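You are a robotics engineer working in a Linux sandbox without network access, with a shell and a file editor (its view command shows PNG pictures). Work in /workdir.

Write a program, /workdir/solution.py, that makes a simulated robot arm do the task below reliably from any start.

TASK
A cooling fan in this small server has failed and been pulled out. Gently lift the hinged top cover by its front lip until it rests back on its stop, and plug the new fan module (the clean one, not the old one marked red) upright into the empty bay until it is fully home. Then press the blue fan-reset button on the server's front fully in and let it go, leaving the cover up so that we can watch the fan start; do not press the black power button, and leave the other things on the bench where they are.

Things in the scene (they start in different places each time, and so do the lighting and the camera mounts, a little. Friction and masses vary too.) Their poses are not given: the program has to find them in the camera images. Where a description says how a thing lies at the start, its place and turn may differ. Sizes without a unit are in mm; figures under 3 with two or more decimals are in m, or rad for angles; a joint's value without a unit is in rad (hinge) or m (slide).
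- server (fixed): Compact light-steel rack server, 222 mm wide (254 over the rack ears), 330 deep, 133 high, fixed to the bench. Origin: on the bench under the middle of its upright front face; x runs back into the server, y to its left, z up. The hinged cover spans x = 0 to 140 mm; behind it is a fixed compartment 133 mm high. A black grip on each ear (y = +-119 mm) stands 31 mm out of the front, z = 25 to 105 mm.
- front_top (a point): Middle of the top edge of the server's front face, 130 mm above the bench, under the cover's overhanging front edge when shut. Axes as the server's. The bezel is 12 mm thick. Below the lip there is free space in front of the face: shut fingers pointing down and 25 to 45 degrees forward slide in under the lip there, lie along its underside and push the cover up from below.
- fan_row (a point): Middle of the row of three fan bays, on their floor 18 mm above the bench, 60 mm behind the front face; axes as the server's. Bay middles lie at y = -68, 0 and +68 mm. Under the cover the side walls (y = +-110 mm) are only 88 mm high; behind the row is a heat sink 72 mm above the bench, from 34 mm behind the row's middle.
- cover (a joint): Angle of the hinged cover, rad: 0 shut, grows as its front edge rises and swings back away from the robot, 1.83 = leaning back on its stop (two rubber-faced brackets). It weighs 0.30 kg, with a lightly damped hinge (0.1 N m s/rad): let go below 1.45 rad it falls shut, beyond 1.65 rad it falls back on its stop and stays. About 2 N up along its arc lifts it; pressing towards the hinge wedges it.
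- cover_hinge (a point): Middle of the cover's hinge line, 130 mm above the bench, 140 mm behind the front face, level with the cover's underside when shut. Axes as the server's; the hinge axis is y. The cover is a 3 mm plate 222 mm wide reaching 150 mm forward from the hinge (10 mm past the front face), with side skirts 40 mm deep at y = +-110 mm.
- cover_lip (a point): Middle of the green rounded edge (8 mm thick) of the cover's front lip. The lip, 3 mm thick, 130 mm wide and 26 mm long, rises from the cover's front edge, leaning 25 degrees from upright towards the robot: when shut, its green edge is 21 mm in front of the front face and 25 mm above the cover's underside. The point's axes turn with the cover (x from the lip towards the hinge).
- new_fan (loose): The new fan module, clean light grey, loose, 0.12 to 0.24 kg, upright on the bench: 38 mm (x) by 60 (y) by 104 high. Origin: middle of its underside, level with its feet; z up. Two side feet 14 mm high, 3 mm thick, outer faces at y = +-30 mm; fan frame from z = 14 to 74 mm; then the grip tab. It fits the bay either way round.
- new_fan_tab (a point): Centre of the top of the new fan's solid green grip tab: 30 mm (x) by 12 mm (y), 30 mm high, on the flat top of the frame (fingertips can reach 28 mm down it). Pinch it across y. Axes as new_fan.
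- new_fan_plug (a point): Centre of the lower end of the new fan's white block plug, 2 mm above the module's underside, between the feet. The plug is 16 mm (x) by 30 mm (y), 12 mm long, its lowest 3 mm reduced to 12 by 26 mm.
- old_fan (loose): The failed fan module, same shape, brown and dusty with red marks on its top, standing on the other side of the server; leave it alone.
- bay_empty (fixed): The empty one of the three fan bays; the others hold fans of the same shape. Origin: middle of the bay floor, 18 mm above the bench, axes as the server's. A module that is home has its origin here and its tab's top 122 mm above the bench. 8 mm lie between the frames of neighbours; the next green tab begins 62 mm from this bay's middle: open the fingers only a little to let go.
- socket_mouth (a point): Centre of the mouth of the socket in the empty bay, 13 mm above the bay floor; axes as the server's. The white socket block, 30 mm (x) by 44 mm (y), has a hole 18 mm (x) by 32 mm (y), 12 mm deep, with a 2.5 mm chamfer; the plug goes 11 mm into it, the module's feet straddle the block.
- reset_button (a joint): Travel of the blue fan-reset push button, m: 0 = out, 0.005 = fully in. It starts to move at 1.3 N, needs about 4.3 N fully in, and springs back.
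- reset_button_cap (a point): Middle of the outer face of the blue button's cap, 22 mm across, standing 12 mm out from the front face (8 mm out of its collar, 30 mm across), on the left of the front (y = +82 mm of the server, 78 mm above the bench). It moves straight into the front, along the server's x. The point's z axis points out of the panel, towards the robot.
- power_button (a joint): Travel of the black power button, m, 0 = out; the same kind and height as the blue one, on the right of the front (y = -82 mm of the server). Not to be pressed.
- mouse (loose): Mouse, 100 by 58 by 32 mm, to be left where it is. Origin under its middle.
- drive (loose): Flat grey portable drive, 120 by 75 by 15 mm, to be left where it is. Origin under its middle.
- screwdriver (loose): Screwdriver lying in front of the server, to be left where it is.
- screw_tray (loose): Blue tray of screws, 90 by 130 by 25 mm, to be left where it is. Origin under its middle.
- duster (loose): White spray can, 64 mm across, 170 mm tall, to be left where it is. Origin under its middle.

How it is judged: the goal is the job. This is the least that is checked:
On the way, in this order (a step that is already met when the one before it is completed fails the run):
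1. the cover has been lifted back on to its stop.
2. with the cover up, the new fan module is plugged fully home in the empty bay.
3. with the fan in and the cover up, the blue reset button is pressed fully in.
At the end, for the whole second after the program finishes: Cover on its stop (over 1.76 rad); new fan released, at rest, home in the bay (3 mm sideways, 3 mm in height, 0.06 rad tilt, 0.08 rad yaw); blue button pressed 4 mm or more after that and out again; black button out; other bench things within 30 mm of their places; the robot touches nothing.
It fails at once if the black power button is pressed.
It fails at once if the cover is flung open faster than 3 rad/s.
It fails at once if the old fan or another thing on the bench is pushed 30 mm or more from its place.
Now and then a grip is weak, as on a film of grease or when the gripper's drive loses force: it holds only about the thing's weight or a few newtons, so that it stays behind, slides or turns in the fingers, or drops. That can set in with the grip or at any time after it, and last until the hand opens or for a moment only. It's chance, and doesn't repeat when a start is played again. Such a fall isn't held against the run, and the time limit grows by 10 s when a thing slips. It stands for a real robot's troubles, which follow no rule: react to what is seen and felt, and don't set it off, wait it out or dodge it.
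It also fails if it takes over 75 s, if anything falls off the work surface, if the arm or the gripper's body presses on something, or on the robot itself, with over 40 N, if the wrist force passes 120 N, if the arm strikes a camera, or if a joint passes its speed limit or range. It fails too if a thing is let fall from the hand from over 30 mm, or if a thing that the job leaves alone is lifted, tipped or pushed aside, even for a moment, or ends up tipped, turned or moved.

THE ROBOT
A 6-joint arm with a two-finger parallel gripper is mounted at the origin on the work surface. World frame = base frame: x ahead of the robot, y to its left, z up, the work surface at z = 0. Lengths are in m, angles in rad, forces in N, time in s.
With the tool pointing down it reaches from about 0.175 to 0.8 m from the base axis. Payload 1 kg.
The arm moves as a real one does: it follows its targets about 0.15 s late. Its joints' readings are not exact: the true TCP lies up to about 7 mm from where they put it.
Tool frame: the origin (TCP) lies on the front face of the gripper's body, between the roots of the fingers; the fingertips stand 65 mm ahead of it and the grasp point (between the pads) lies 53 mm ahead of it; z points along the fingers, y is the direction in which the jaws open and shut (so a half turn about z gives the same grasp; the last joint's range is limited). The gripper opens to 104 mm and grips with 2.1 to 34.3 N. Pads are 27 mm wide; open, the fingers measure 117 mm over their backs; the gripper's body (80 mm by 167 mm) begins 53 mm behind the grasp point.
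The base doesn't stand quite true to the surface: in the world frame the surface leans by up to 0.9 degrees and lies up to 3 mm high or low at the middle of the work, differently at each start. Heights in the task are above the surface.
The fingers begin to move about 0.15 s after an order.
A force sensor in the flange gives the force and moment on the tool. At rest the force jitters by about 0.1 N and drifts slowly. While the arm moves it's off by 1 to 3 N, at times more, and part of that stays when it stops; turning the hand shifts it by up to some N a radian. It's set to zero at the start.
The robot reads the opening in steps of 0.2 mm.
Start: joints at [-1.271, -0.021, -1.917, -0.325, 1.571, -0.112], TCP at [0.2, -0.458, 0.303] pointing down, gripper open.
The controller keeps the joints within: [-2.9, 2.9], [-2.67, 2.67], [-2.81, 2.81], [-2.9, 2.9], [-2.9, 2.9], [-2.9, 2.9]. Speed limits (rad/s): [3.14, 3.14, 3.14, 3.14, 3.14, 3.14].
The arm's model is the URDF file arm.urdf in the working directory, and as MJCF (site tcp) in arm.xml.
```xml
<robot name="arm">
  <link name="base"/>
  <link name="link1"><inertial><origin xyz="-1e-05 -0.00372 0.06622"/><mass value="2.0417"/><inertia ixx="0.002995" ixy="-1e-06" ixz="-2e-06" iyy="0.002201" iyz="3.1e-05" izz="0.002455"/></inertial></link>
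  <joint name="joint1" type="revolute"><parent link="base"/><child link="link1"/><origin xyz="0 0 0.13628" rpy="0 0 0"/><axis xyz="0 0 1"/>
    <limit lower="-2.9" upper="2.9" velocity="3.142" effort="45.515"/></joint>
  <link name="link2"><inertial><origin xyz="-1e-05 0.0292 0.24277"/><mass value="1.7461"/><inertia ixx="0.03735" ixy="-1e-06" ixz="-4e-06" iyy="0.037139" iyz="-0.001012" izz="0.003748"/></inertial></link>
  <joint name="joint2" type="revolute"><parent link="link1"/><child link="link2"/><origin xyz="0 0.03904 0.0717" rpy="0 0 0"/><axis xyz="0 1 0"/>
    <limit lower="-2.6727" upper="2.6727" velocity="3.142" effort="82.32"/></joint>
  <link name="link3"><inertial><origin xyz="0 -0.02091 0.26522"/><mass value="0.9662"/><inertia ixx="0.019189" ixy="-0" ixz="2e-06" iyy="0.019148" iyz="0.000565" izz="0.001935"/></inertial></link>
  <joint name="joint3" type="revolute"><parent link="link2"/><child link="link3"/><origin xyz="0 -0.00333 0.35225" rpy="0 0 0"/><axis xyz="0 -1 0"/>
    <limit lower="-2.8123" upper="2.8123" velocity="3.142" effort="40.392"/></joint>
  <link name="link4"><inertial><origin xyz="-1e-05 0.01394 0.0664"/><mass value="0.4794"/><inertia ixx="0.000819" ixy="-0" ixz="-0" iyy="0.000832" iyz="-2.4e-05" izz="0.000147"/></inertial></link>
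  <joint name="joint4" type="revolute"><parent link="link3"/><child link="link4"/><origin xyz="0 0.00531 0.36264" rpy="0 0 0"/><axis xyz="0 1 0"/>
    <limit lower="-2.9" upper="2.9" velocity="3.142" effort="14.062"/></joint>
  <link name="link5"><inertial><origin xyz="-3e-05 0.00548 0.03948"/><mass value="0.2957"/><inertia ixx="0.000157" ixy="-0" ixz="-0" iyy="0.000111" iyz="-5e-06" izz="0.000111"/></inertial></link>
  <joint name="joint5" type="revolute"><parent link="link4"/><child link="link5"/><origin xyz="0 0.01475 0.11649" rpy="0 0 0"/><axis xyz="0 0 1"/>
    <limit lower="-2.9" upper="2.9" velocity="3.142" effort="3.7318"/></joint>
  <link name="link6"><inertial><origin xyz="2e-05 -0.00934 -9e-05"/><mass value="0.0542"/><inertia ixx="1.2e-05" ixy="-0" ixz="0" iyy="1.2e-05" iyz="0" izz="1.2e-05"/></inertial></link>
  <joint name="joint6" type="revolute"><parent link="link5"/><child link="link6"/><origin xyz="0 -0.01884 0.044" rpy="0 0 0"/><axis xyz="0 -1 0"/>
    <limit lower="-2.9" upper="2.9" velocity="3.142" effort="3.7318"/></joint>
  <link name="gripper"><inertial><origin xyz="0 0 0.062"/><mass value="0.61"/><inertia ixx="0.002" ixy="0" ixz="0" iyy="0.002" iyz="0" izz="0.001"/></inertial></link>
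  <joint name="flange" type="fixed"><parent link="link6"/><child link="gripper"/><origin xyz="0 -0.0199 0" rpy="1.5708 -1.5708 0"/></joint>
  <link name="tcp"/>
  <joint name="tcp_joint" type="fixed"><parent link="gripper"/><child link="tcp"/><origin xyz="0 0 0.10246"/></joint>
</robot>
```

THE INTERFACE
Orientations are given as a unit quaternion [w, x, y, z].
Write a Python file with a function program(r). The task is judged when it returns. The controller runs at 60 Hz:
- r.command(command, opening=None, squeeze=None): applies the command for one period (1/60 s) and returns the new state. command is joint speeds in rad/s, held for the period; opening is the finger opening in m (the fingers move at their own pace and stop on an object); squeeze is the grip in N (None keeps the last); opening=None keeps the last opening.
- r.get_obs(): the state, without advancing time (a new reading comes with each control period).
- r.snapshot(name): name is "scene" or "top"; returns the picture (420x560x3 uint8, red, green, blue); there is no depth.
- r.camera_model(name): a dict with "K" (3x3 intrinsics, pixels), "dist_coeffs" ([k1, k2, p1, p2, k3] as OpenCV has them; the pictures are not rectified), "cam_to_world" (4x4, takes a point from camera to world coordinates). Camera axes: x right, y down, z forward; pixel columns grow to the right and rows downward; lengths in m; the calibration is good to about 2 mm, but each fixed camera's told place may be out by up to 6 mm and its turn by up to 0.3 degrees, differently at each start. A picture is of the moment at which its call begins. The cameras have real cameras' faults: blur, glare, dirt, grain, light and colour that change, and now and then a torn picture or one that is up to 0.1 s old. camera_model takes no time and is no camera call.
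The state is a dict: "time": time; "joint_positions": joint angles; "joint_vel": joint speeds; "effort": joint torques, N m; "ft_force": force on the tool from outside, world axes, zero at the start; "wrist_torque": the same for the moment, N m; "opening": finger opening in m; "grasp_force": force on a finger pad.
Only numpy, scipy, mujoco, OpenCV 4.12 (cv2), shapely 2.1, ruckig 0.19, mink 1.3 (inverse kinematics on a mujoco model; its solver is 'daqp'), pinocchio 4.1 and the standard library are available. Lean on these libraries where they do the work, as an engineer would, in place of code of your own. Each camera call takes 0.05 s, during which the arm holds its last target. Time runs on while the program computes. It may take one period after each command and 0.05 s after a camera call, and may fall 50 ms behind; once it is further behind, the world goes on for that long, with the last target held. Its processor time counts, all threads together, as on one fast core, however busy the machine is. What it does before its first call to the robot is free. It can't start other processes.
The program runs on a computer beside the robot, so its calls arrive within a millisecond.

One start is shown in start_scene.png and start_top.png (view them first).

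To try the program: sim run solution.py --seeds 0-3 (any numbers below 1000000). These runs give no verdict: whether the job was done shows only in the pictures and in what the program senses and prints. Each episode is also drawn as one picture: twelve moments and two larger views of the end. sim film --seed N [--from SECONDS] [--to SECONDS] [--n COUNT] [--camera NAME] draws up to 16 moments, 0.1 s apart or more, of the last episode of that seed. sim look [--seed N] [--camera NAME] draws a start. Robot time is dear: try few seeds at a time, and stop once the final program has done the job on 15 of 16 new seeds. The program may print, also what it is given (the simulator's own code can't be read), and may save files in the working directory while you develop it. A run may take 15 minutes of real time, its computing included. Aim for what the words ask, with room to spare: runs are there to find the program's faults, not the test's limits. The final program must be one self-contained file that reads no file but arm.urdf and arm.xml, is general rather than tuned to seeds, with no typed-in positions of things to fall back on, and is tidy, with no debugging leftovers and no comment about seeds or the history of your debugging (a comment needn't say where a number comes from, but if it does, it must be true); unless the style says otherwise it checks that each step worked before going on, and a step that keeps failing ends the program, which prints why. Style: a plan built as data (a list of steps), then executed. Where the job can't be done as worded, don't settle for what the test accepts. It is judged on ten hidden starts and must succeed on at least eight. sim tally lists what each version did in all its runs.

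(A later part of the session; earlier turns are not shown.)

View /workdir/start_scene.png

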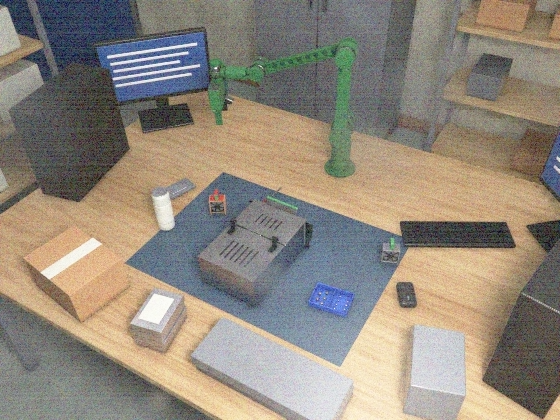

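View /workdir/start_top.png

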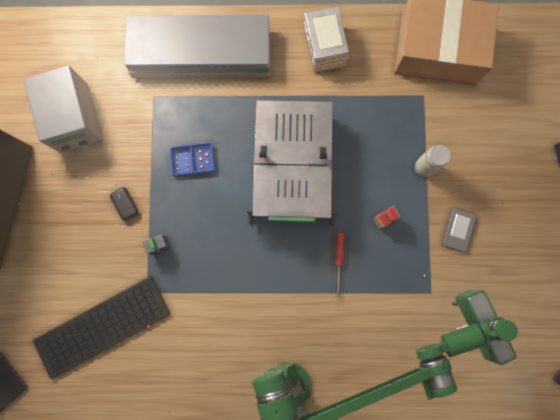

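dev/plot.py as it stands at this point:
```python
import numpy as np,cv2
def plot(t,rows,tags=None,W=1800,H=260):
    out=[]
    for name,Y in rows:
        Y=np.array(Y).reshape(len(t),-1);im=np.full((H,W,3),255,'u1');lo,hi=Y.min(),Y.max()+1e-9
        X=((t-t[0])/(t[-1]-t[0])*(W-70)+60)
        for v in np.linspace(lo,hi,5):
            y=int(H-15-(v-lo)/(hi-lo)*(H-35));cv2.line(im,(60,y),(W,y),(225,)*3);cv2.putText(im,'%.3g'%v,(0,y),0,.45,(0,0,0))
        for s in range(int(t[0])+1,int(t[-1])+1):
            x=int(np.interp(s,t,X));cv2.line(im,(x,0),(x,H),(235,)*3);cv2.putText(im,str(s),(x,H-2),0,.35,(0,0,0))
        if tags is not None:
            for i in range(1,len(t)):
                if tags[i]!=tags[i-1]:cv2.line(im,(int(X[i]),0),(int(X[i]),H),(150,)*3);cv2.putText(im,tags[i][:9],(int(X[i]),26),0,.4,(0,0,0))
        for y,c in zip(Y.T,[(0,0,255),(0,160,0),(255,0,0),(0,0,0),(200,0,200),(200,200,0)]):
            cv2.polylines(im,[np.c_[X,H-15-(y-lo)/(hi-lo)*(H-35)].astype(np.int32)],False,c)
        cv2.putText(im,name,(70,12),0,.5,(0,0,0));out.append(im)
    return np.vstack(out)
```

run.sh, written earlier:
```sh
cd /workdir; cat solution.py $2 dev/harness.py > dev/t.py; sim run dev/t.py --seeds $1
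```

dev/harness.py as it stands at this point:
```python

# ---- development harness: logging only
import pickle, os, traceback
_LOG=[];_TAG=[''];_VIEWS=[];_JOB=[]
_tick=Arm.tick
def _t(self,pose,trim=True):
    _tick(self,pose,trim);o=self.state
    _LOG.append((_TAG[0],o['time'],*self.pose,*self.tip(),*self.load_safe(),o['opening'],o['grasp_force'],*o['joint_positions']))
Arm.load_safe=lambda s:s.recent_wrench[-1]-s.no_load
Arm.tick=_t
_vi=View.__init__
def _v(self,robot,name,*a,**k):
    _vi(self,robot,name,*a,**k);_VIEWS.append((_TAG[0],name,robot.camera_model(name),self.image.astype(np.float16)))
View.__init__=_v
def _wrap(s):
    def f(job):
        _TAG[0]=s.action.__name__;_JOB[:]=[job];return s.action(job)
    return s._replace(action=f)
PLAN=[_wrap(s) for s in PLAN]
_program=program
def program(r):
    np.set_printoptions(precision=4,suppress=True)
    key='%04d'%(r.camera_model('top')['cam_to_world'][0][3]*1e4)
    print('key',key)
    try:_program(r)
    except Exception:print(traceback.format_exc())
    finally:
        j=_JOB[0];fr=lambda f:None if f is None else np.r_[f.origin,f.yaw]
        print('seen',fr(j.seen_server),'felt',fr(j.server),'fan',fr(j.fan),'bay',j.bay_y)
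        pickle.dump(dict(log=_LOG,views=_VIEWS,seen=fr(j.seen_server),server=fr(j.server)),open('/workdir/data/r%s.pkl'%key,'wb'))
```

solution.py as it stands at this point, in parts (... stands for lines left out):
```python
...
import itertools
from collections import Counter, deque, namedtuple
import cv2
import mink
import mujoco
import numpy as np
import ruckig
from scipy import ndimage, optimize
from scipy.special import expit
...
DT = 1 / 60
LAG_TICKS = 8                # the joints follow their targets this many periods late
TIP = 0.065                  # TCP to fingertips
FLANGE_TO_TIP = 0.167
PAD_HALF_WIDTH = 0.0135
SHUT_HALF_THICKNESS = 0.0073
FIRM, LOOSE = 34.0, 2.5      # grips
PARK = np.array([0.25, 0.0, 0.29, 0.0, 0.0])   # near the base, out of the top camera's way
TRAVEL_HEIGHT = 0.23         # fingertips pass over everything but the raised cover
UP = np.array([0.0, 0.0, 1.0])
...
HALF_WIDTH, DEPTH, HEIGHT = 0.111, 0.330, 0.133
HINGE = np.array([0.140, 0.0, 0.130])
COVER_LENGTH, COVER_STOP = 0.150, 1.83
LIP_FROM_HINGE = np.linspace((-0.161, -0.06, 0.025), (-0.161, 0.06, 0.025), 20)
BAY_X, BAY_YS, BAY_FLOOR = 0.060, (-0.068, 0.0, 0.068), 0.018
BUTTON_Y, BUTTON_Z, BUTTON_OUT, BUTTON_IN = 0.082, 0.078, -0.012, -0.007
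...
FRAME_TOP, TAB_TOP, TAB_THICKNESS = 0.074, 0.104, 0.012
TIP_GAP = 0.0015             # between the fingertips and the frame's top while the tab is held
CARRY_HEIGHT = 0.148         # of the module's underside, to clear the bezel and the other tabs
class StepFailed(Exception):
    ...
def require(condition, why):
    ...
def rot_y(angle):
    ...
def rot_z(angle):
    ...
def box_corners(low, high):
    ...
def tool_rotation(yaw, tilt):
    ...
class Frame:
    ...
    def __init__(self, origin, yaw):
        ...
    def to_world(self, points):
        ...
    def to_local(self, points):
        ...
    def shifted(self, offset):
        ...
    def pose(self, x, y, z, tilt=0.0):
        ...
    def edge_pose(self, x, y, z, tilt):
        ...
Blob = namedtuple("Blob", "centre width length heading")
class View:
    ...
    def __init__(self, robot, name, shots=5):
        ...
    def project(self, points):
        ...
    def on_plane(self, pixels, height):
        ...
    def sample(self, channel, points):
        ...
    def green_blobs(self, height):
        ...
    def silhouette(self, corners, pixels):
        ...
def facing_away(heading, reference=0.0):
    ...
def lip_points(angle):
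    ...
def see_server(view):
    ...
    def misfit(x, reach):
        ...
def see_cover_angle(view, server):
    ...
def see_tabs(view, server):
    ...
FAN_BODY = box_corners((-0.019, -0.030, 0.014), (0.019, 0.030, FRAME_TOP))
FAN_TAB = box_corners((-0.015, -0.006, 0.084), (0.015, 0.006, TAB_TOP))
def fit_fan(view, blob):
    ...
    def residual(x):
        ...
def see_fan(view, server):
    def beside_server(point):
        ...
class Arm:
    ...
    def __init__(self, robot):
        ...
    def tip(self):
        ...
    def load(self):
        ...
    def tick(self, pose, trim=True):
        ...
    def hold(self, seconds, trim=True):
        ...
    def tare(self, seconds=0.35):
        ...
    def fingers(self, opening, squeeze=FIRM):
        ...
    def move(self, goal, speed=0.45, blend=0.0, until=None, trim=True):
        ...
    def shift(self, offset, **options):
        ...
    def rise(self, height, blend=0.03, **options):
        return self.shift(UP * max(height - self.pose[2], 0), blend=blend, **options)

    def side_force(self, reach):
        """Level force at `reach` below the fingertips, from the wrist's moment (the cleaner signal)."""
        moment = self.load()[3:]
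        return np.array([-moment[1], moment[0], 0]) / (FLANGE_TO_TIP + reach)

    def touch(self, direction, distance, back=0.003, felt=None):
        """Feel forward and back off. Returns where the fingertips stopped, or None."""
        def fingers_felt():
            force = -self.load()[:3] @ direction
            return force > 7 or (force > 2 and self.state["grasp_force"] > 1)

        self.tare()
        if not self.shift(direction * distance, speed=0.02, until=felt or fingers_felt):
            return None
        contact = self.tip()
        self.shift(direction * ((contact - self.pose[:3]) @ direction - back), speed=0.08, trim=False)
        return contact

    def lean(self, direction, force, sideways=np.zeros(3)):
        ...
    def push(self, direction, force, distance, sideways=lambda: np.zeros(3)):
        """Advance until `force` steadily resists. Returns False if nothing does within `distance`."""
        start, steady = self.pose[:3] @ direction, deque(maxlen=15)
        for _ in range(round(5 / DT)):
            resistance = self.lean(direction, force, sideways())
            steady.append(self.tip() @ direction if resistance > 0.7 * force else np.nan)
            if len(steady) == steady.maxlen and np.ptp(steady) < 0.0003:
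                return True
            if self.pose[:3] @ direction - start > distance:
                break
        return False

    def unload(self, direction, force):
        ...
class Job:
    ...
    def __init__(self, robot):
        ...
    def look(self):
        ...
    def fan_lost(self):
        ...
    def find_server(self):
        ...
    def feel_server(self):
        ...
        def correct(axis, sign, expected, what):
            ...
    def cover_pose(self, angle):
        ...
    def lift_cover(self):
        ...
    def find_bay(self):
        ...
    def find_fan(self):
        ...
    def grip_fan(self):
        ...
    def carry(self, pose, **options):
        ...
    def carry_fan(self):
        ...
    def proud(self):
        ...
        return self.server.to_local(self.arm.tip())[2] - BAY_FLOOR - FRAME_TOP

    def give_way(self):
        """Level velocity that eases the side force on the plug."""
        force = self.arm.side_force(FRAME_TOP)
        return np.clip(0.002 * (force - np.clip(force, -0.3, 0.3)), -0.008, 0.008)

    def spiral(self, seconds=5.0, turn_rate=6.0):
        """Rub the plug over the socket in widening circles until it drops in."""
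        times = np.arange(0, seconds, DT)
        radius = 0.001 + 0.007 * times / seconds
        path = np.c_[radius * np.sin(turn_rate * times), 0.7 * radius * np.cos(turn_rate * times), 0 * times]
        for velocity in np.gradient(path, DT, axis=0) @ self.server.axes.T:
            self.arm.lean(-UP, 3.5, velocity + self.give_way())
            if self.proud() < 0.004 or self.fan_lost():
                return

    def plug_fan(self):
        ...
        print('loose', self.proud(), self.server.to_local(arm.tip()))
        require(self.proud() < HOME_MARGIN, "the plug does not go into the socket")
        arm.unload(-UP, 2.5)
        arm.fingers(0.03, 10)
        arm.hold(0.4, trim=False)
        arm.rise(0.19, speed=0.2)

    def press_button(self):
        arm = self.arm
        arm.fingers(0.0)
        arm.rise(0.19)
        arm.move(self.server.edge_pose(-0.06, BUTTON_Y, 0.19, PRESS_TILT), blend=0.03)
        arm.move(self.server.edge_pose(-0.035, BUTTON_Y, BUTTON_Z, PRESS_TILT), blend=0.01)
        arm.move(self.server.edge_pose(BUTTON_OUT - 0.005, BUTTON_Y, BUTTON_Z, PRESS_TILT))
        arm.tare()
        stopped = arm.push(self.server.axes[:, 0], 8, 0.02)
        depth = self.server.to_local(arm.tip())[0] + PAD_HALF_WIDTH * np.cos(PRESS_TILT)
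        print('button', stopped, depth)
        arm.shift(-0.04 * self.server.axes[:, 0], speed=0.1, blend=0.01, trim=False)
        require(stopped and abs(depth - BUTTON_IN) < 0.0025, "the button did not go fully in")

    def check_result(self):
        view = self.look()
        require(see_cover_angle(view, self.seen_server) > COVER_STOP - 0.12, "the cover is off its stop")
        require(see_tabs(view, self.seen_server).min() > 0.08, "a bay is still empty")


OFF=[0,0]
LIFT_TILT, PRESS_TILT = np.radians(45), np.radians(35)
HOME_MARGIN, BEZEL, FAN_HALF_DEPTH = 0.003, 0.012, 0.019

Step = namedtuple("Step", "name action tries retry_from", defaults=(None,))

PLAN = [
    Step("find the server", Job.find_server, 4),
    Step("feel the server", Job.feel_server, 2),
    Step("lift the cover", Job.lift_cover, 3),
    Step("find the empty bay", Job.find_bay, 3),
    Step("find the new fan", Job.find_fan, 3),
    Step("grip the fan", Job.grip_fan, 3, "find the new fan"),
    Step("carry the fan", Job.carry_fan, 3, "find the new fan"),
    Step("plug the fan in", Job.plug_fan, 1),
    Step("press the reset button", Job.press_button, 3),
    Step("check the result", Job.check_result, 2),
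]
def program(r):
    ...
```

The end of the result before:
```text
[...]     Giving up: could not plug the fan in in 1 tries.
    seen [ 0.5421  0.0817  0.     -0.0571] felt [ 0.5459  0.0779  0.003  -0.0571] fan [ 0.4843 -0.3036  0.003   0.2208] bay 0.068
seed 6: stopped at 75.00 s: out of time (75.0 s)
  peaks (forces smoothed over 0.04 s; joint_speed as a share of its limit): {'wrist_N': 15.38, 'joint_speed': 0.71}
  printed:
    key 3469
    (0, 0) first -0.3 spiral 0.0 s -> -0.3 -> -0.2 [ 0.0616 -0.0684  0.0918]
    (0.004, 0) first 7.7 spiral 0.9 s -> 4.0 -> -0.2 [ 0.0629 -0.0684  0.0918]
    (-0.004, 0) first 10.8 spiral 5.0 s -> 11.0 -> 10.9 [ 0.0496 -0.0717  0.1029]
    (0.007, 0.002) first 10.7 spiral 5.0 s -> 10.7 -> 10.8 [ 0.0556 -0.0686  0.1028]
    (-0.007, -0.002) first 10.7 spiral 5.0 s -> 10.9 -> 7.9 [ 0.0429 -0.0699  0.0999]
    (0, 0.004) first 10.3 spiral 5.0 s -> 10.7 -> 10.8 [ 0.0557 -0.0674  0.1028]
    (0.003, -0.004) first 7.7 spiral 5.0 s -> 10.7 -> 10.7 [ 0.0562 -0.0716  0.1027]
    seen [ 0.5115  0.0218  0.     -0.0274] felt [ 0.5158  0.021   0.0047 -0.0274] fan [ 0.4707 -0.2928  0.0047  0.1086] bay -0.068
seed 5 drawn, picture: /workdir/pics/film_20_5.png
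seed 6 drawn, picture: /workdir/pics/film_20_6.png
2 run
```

```bash
cd /workdir; cat > dev/p2.py <<'E'
import sys;sys.path.insert(0,'dev')
from plot import *;import pickle
d=pickle.load(open('data/r%s.pkl'%sys.argv[1],'rb'));log=d['log']
log=[l for l in log if float(sys.argv[2])<l[1]<float(sys.argv[3])]
tags=[l[0] for l in log];A=np.array([l[1:] for l in log]);t=A[:,0]
s=d['server'];c,n=np.cos(s[3]),np.sin(s[3]);f=lambda P:(P-s[:3])@np.array([[c,-n,0],[n,c,0],[0,0,1]])*1e3
L=f(A[:,6:9]);P=f(A[:,1:4])
cv2.imwrite('a.png',plot(t,[('x',np.c_[L[:,0],P[:,0]]),('y',np.c_[L[:,1],P[:,1]]),('z',np.minimum(np.c_[L[:,2],P[:,2]]-92,16)),('F',A[:,9:12]),('M',A[:,12:15]),('g',A[:,16])],tags,H=220))
E
python dev/p2.py 3028 22 48; cp a.png b.png;python dev/p2.py 3469 28 58
```

View /workdir/a.png

View /workdir/b.png

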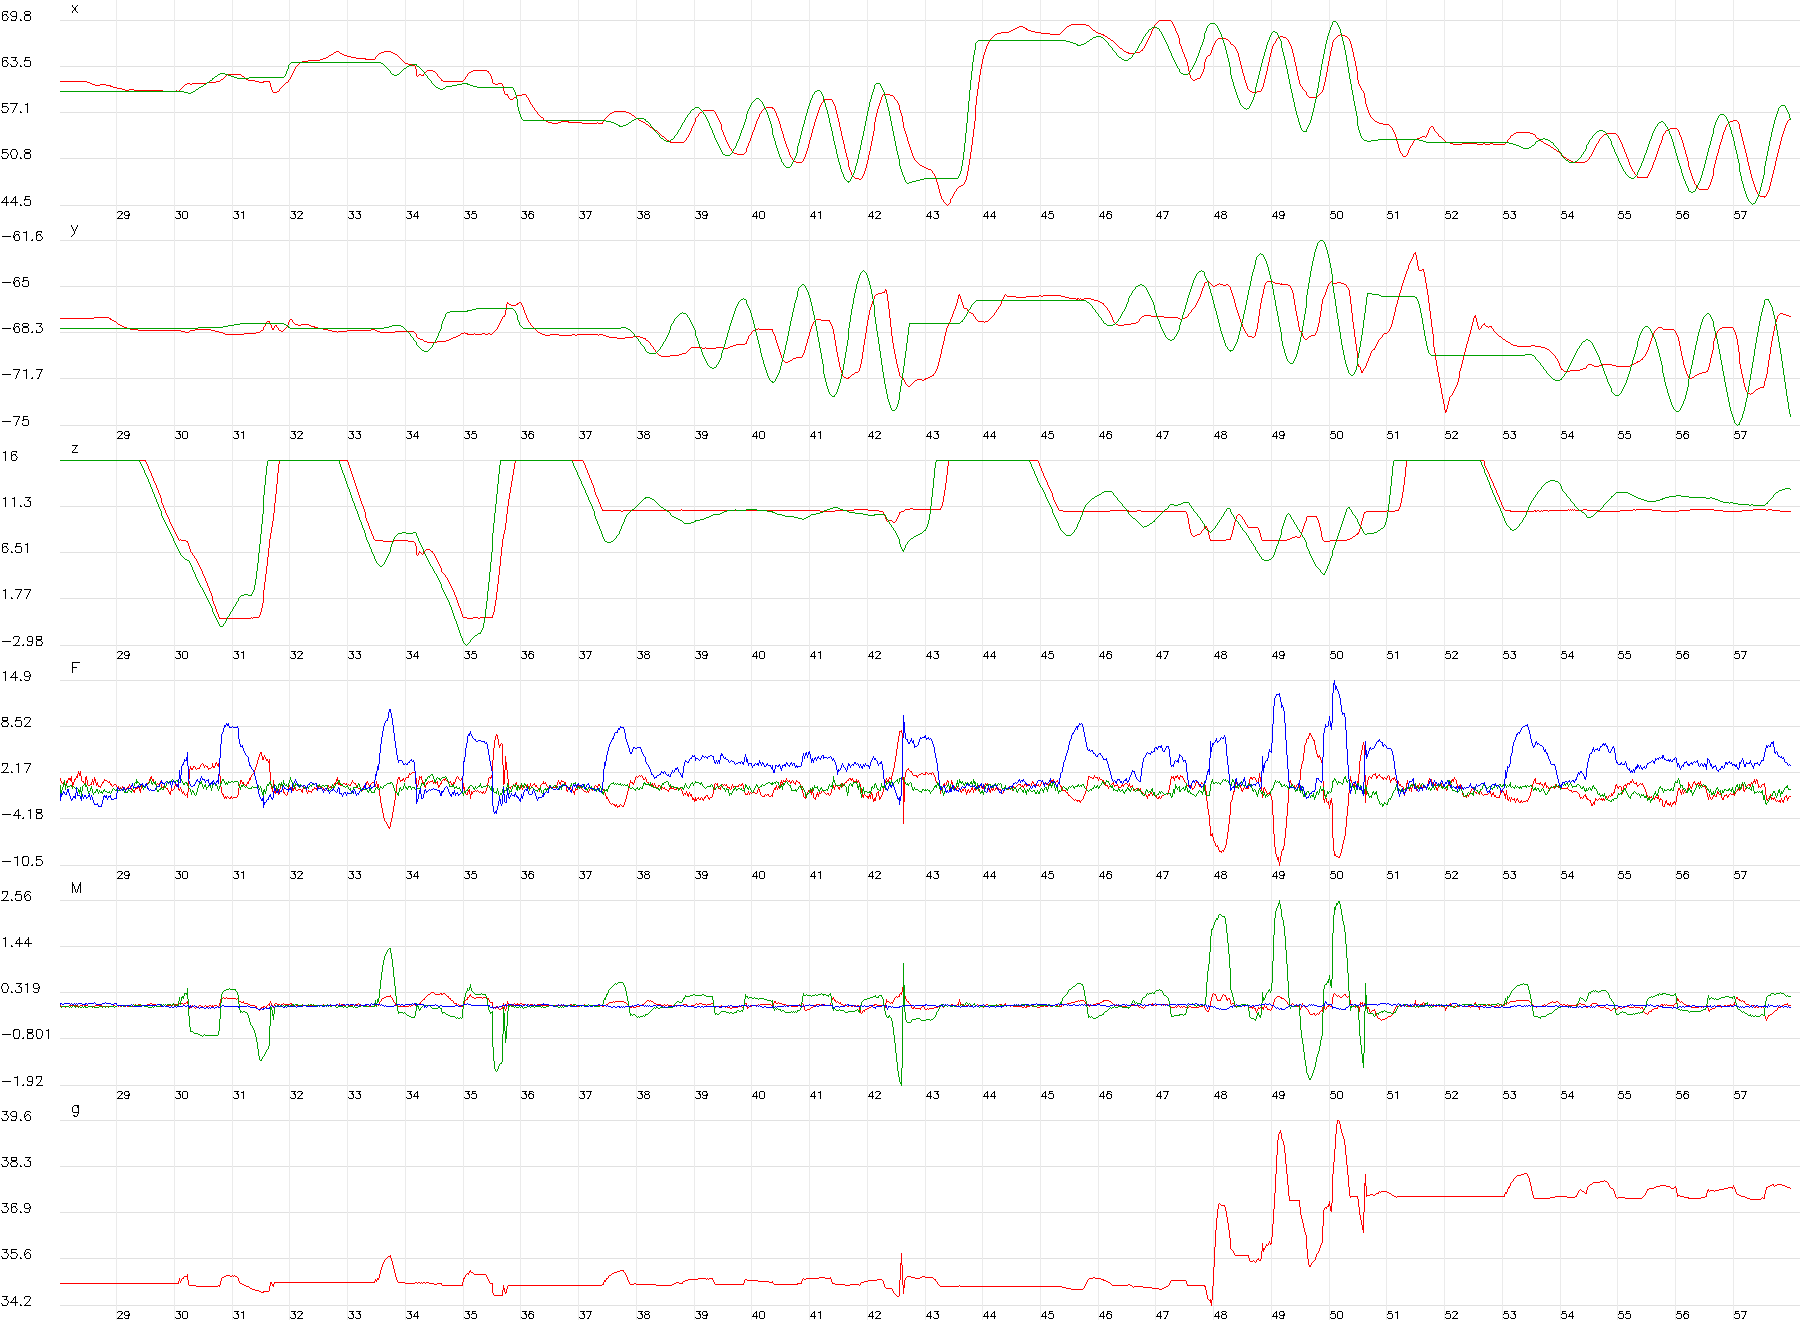

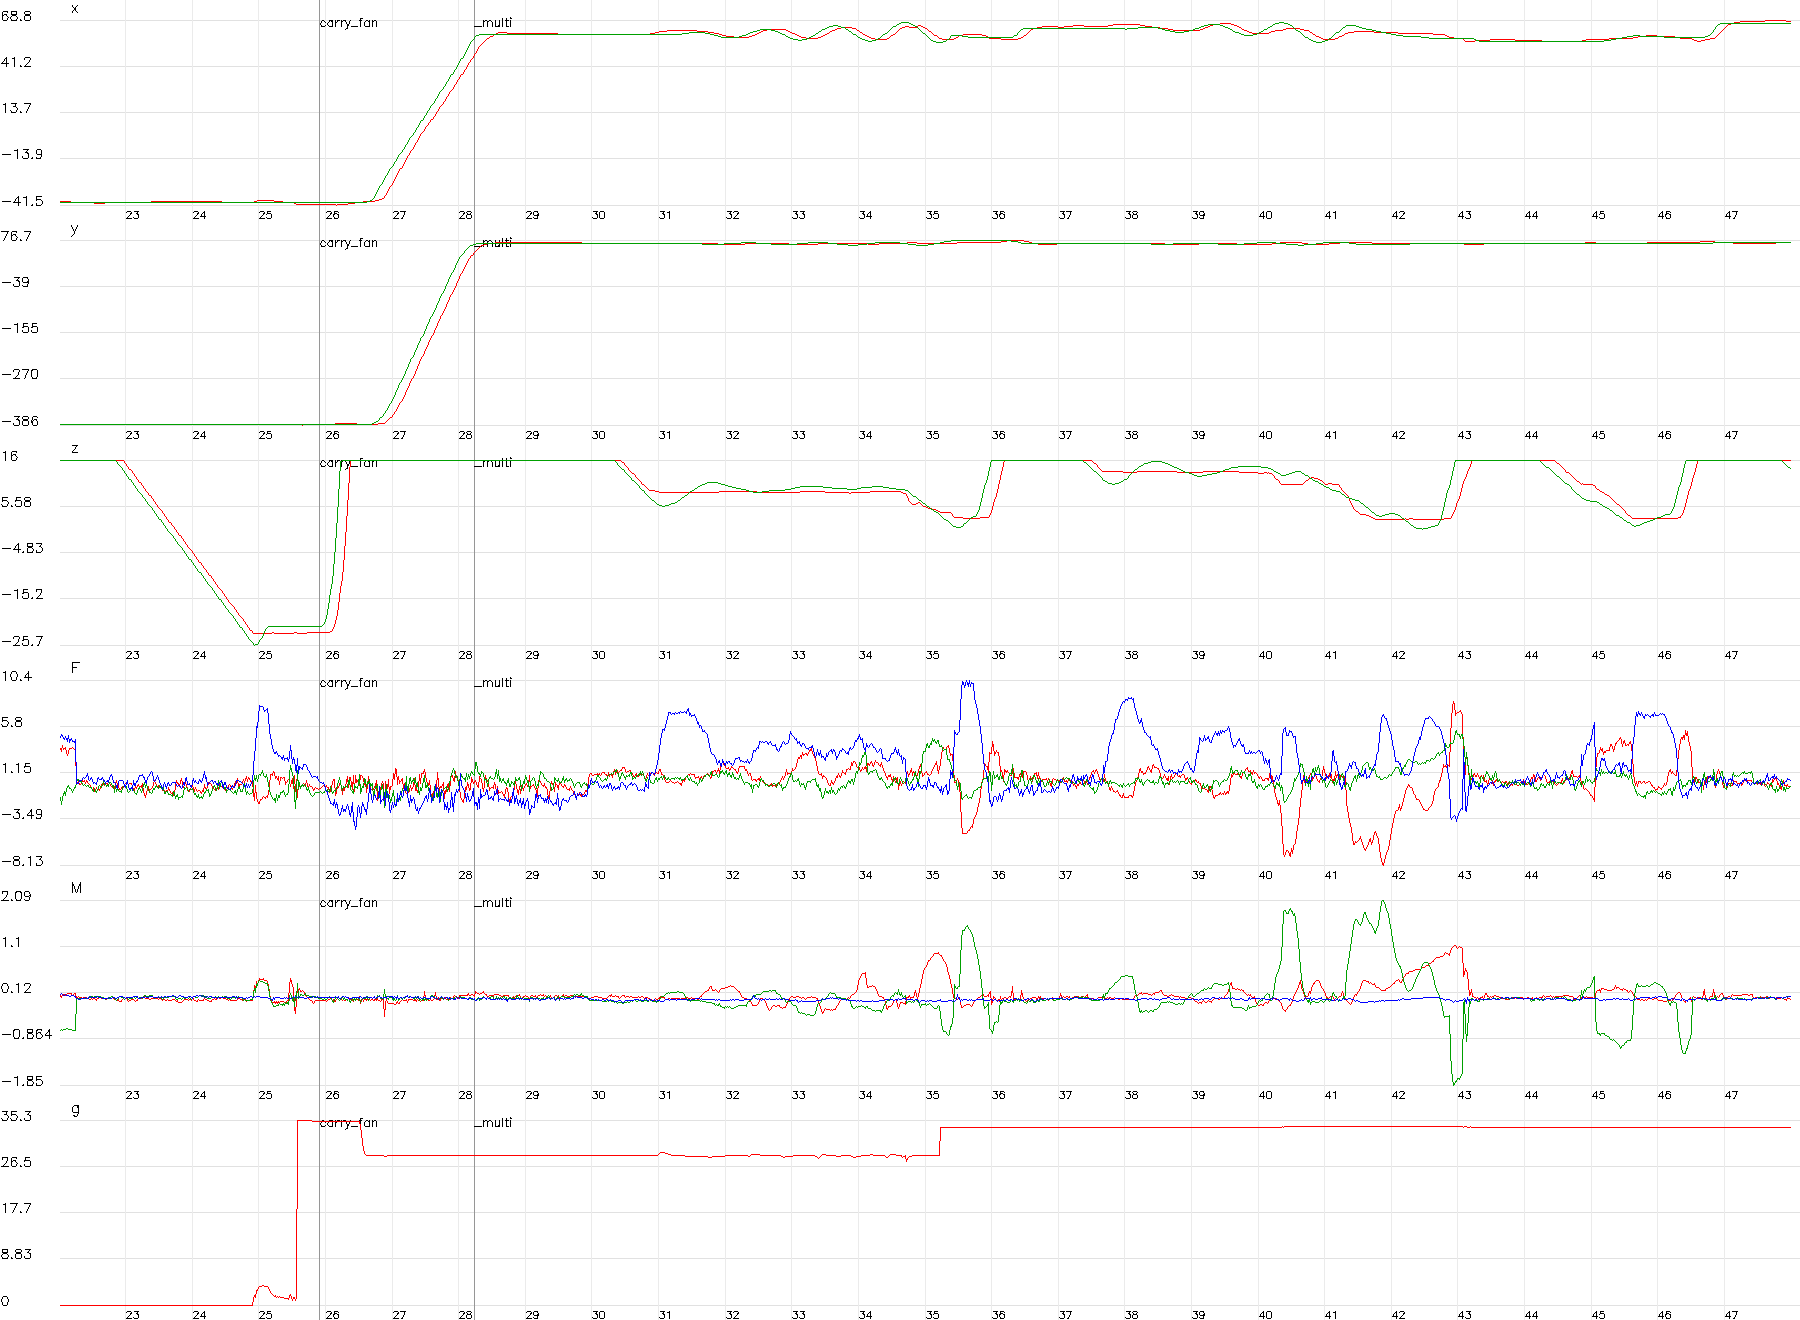

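```bash
cd /workdir; python - <<'E'
s=open('solution.py').read()
def rep(a,b,new):
    global s
    i=s.index(a);j=s.index(b,i);s=s[:i]+new+s[j:]
rep('    def spiral','    def press_button','''    def feel_fan(self):
        """Touch the bezel's inside and a neighbour with the fan, to learn how it sits in the fingers."""
        arm, offset = self.arm, np.zeros(3)
        inward = -1 if self.bay_y > 0 else 1
        for axis, sign, gap, underside in ((0, -1, BAY_X - BEZEL - FAN_HALF_DEPTH, 0.095), (1, inward, FAN_GAP, 0.070)):
            direction = sign * self.server.axes[:, axis]
            bay = self.server.pose(BAY_X, self.bay_y, underside + FRAME_TOP)
            self.carry(bay + np.r_[offset + direction * max(gap - 0.012, 0), 0, 0], speed=0.15)
            contact = arm.touch(direction, 0.025, speed=0.012, felt=lambda: arm.side_force(FRAME_TOP) @ direction < -0.7)
            if contact is not None:
                offset += direction * ((contact - bay[:3]) @ direction - gap)
        print('offset', offset @ self.server.axes)
        return offset

    def try_socket(self, offset):
        """Lower the fan lightly, then press it down with the fingertips. True if it is home."""
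        arm = self.arm
        self.carry(self.server.shifted(offset).pose(BAY_X, self.bay_y, BAY_FLOOR + FRAME_TOP + 0.04), speed=0.2)
        arm.tare(0.4)
        arm.shift(-0.024 * UP, speed=0.03, blend=0.002, until=lambda: arm.load()[2] > 4)
        arm.push(-UP, 6, 0.05, self.give_way)
        require(not self.fan_lost(), "the fan slipped out of the fingers")
        print('first', self.proud(), self.server.to_local(arm.tip()))
        arm.fingers(0.0, LOOSE)     # a tab that has slid down the fingers can now slide back
        arm.push(-UP, 10, 0.04, self.give_way)
        print('loose', self.proud(), self.server.to_local(arm.tip()))
        home = self.proud() < HOME_MARGIN
        arm.fingers(0.0, LOOSE if home else FIRM)
        arm.unload(-UP, 2.5)
        return home

    def plug_fan(self):
        arm = self.arm
        home = self.try_socket(self.server.axes @ [*OFF, 0])
        for _ in range(3):
            if home:
                break
            self.carry(arm.pose + np.r_[0.03 * UP, 0, 0], speed=0.06, blend=0.015, trim=False)
            home = self.try_socket(self.feel_fan())
        require(home, "the plug does not go into the socket")
        arm.fingers(0.03, 10)
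        arm.hold(0.4, trim=False)
        arm.rise(0.19, speed=0.2)

''')
s=s.replace("back=0.003, felt=None","speed=0.02, back=0.003, felt=None").replace("direction * distance, speed=0.02,","direction * distance, speed=speed,")
s=s.replace("deque(maxlen=15)","deque(maxlen=27)").replace("HOME_MARGIN, BEZEL","FAN_GAP = 0.008\nHOME_MARGIN, BEZEL")
open('solution.py','w').write(s)
h=open('dev/harness.py').read()
h=h.replace("        pickle.dump","""        g=[(round(l[1],2),round(l[17],1)) for l in _LOG if l[0] in('carry_fan','plug_fan') and 9<l[17]<32]
        if len(g)>3:print('weak',g[0],g[-1],len(g))
        pickle.dump""")
open('dev/harness.py','w').write(h)
E
echo "
OFF[:]=[.004,.003]" > dev/inj_off.py
bash dev/run.sh 5-6 dev/inj_off.py| grep -v 'done: [fgclr]'; bash dev/run.sh 7-14 | grep -v 'done:\|drawn'
```

```text
seed 5: ran (58.98 s, 0.13 s of it while the program computed)
  peaks (forces smoothed over 0.04 s; joint_speed as a share of its limit): {'wrist_N': 15.42, 'joint_speed': 0.71}
  printed:
    key 3028
     26.4 s  could not carry the fan: the fan slipped out of the fingers
    first 0.008816113837175732 [0.0629 0.0704 0.1008]
    loose 0.008627750435948572 [0.0635 0.0705 0.1006]
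    offset [0.0016 0.0009 0.    ]
    first 0.0010308562203548144 [0.0612 0.0685 0.093 ]
    loose 0.0008244128655265359 [0.0615 0.0679 0.0928]
     50.9 s  done: plug the fan in
    button True -0.006632951336561015
     55.4 s  done: press the reset button
    seen [ 0.5421  0.0817  0.     -0.0571] felt [ 0.5459  0.0779  0.003  -0.0571] fan [ 0.4819 -0.3018  0.003   0.2427] bay 0.068
    weak (50.07, 11.2) (50.2, 11.0) 9
seed 6: ran (50.78 s, 0.12 s of it while the program computed)
  peaks (forces smoothed over 0.04 s; joint_speed as a share of its limit): {'wrist_N': 15.15, 'joint_speed': 0.71}
  printed:
    key 3469
    first 0.00978015073321628 [ 0.0629 -0.0653  0.1018]
    loose 0.007555818097573469 [ 0.0633 -0.0654  0.0996]
    offset [0.0025 0.     0.    ]
    first -0.00029431842951230247 [ 0.0613 -0.0688  0.0917]
    loose -0.0003322845959202181 [ 0.0618 -0.0688  0.0917]
     42.7 s  done: plug the fan in
    button True -0.006268557319006383
     47.3 s  done: press the reset button
    seen [ 0.5115  0.0218  0.     -0.0274] felt [ 0.5158  0.021   0.0047 -0.0274] fan [ 0.4707 -0.2928  0.0047  0.1086] bay -0.068
    weak (25.57, 9.1) (42.0, 12.6) 23
seed 5 drawn, picture: /workdir/pics/film_22_5.png
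seed 6 drawn, picture: /workdir/pics/film_22_6.png
2 run
seed 7: ran (41.26 s, 0.09 s of it while the program computed)
  peaks (forces smoothed over 0.04 s; joint_speed as a share of its limit): {'wrist_N': 15.54, 'joint_speed': 0.71}
  printed:
    key 2778
    first 0.00011806134790609546 [0.0596 0.0005 0.0921]
    loose -0.00012346997649684277 [ 0.0596 -0.0001  0.0919]
    button True -0.005796850778737999
    seen [ 0.5569  0.0491  0.     -0.0633] felt [ 0.5588  0.0465  0.0055 -0.0633] fan [ 0.4579  0.3334  0.0055 -0.4977] bay 0.0
    weak (32.33, 11.8) (32.47, 11.7) 9
seed 8: ran (41.05 s, 0.25 s of it while the program computed)
  peaks (forces smoothed over 0.04 s; joint_speed as a share of its limit): {'wrist_N': 14.92, 'joint_speed': 0.71}
  printed:
    key 3328
    first 0.00010607138022961093 [ 0.0619 -0.0674  0.0921]
    loose 2.8230411098784103e-05 [ 0.0621 -0.0674  0.092 ]
    button True -0.006573512303059239
    seen [ 0.5483 -0.003   0.      0.0667] felt [ 0.5499 -0.0042  0.0022  0.0667] fan [ 0.4421 -0.309   0.0022  0.3178] bay -0.068
seed 9: ran (41.01 s, 0.14 s of it while the program computed)
  peaks (forces smoothed over 0.04 s; joint_speed as a share of its limit): {'wrist_N': 16.29, 'joint_speed': 0.71}
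  printed:
    key 3192
    first 9.727645637461202e-05 [0.0588 0.0004 0.0921]
    loose -6.495836868442018e-05 [0.0592 0.0005 0.0919]
    button True -0.006723259530148724
    seen [ 0.5151 -0.0773  0.      0.0631] felt [ 0.5104 -0.0834  0.002   0.0631] fan [ 0.4407  0.3293  0.002  -0.0353] bay 0.0
    weak (32.21, 11.8) (32.34, 12.1) 9
seed 10: ran (41.64 s, 0.09 s of it while the program computed)
  peaks (forces smoothed over 0.04 s; joint_speed as a share of its limit): {'wrist_N': 16.56, 'joint_speed': 0.69}
  printed:
    key 3459
    first -0.00020590350307767014 [ 0.0586 -0.0677  0.0918]
    loose -0.0004210870567408487 [ 0.0591 -0.0678  0.0916]
    button True -0.006851237194715051
    seen [ 0.5727 -0.0357  0.     -0.0875] felt [ 0.5754 -0.04    0.0032 -0.0875] fan [ 0.5053 -0.2445  0.0032  0.5824] bay -0.068
    weak (31.98, 12.0) (32.12, 12.2) 9
seed 11: ran (41.45 s, 0.08 s of it while the program computed)
  peaks (forces smoothed over 0.04 s; joint_speed as a share of its limit): {'wrist_N': 13.68, 'joint_speed': 0.71}
  printed:
    key 2898
    first -5.6689211780175386e-05 [0.0587 0.068  0.0919]
    loose -0.0002645851723788728 [0.0594 0.0682 0.0917]
    button True -0.005791350779304415
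    seen [ 0.5354  0.0335  0.     -0.1097] felt [ 0.5463  0.03    0.0005 -0.1097] fan [ 0.5165  0.3227  0.0005 -0.2424] bay 0.068
    weak (33.23, 12.2) (33.37, 12.6) 9
seed 12: ran (40.76 s, 0.19 s of it while the program computed)
  peaks (forces smoothed over 0.04 s; joint_speed as a share of its limit): {'wrist_N': 13.75, 'joint_speed': 0.71}
  printed:
    key 2960
    first 0.0005384619847421945 [ 0.0594 -0.0682  0.0925]
    loose 0.0003147691152789456 [ 0.0595 -0.0679  0.0923]
    button True -0.006037320637776429
    seen [ 0.5245  0.0848  0.     -0.0781] felt [ 0.5263  0.0779  0.0042 -0.0781] fan [0.4644 0.3483 0.0042 0.4793] bay -0.068
    weak (32.55, 12.5) (32.68, 12.4) 9
seed 13: ran (41.68 s, 0.09 s of it while the program computed)
  peaks (forces smoothed over 0.04 s; joint_speed as a share of its limit): {'wrist_N': 15.59, 'joint_speed': 0.7}
  printed:
    key 3409
    first -5.379965450358348e-07 [ 0.0619 -0.0002  0.092 ]
    loose -0.00010218188054506028 [ 0.0623 -0.0002  0.0919]
    button True -0.006796806689276432
    seen [ 0.5726  0.0311  0.     -0.0615] felt [ 0.5688  0.0237  0.0023 -0.0615] fan [ 0.5043 -0.3018  0.0023  0.1487] bay 0.0
    weak (31.97, 11.9) (32.1, 12.5) 9
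seed 14: ran (40.68 s, 0.09 s of it while the program computed)
  peaks (forces smoothed over 0.04 s; joint_speed as a share of its limit): {'wrist_N': 15.7, 'joint_speed': 0.71}
  printed:
    key 3123
    first 0.0006079234446790815 [ 0.0624 -0.0678  0.0926]
    loose 0.0005039913952080699 [ 0.0629 -0.0681  0.0925]
    button True -0.005830902542847851
    seen [ 0.5489 -0.021   0.      0.0881] felt [ 0.5532 -0.0302  0.0036  0.0881] fan [ 0.4443 -0.3302  0.0036  0.2933] bay -0.068
    weak (31.7, 11.7) (31.83, 11.9) 9
8 run
```

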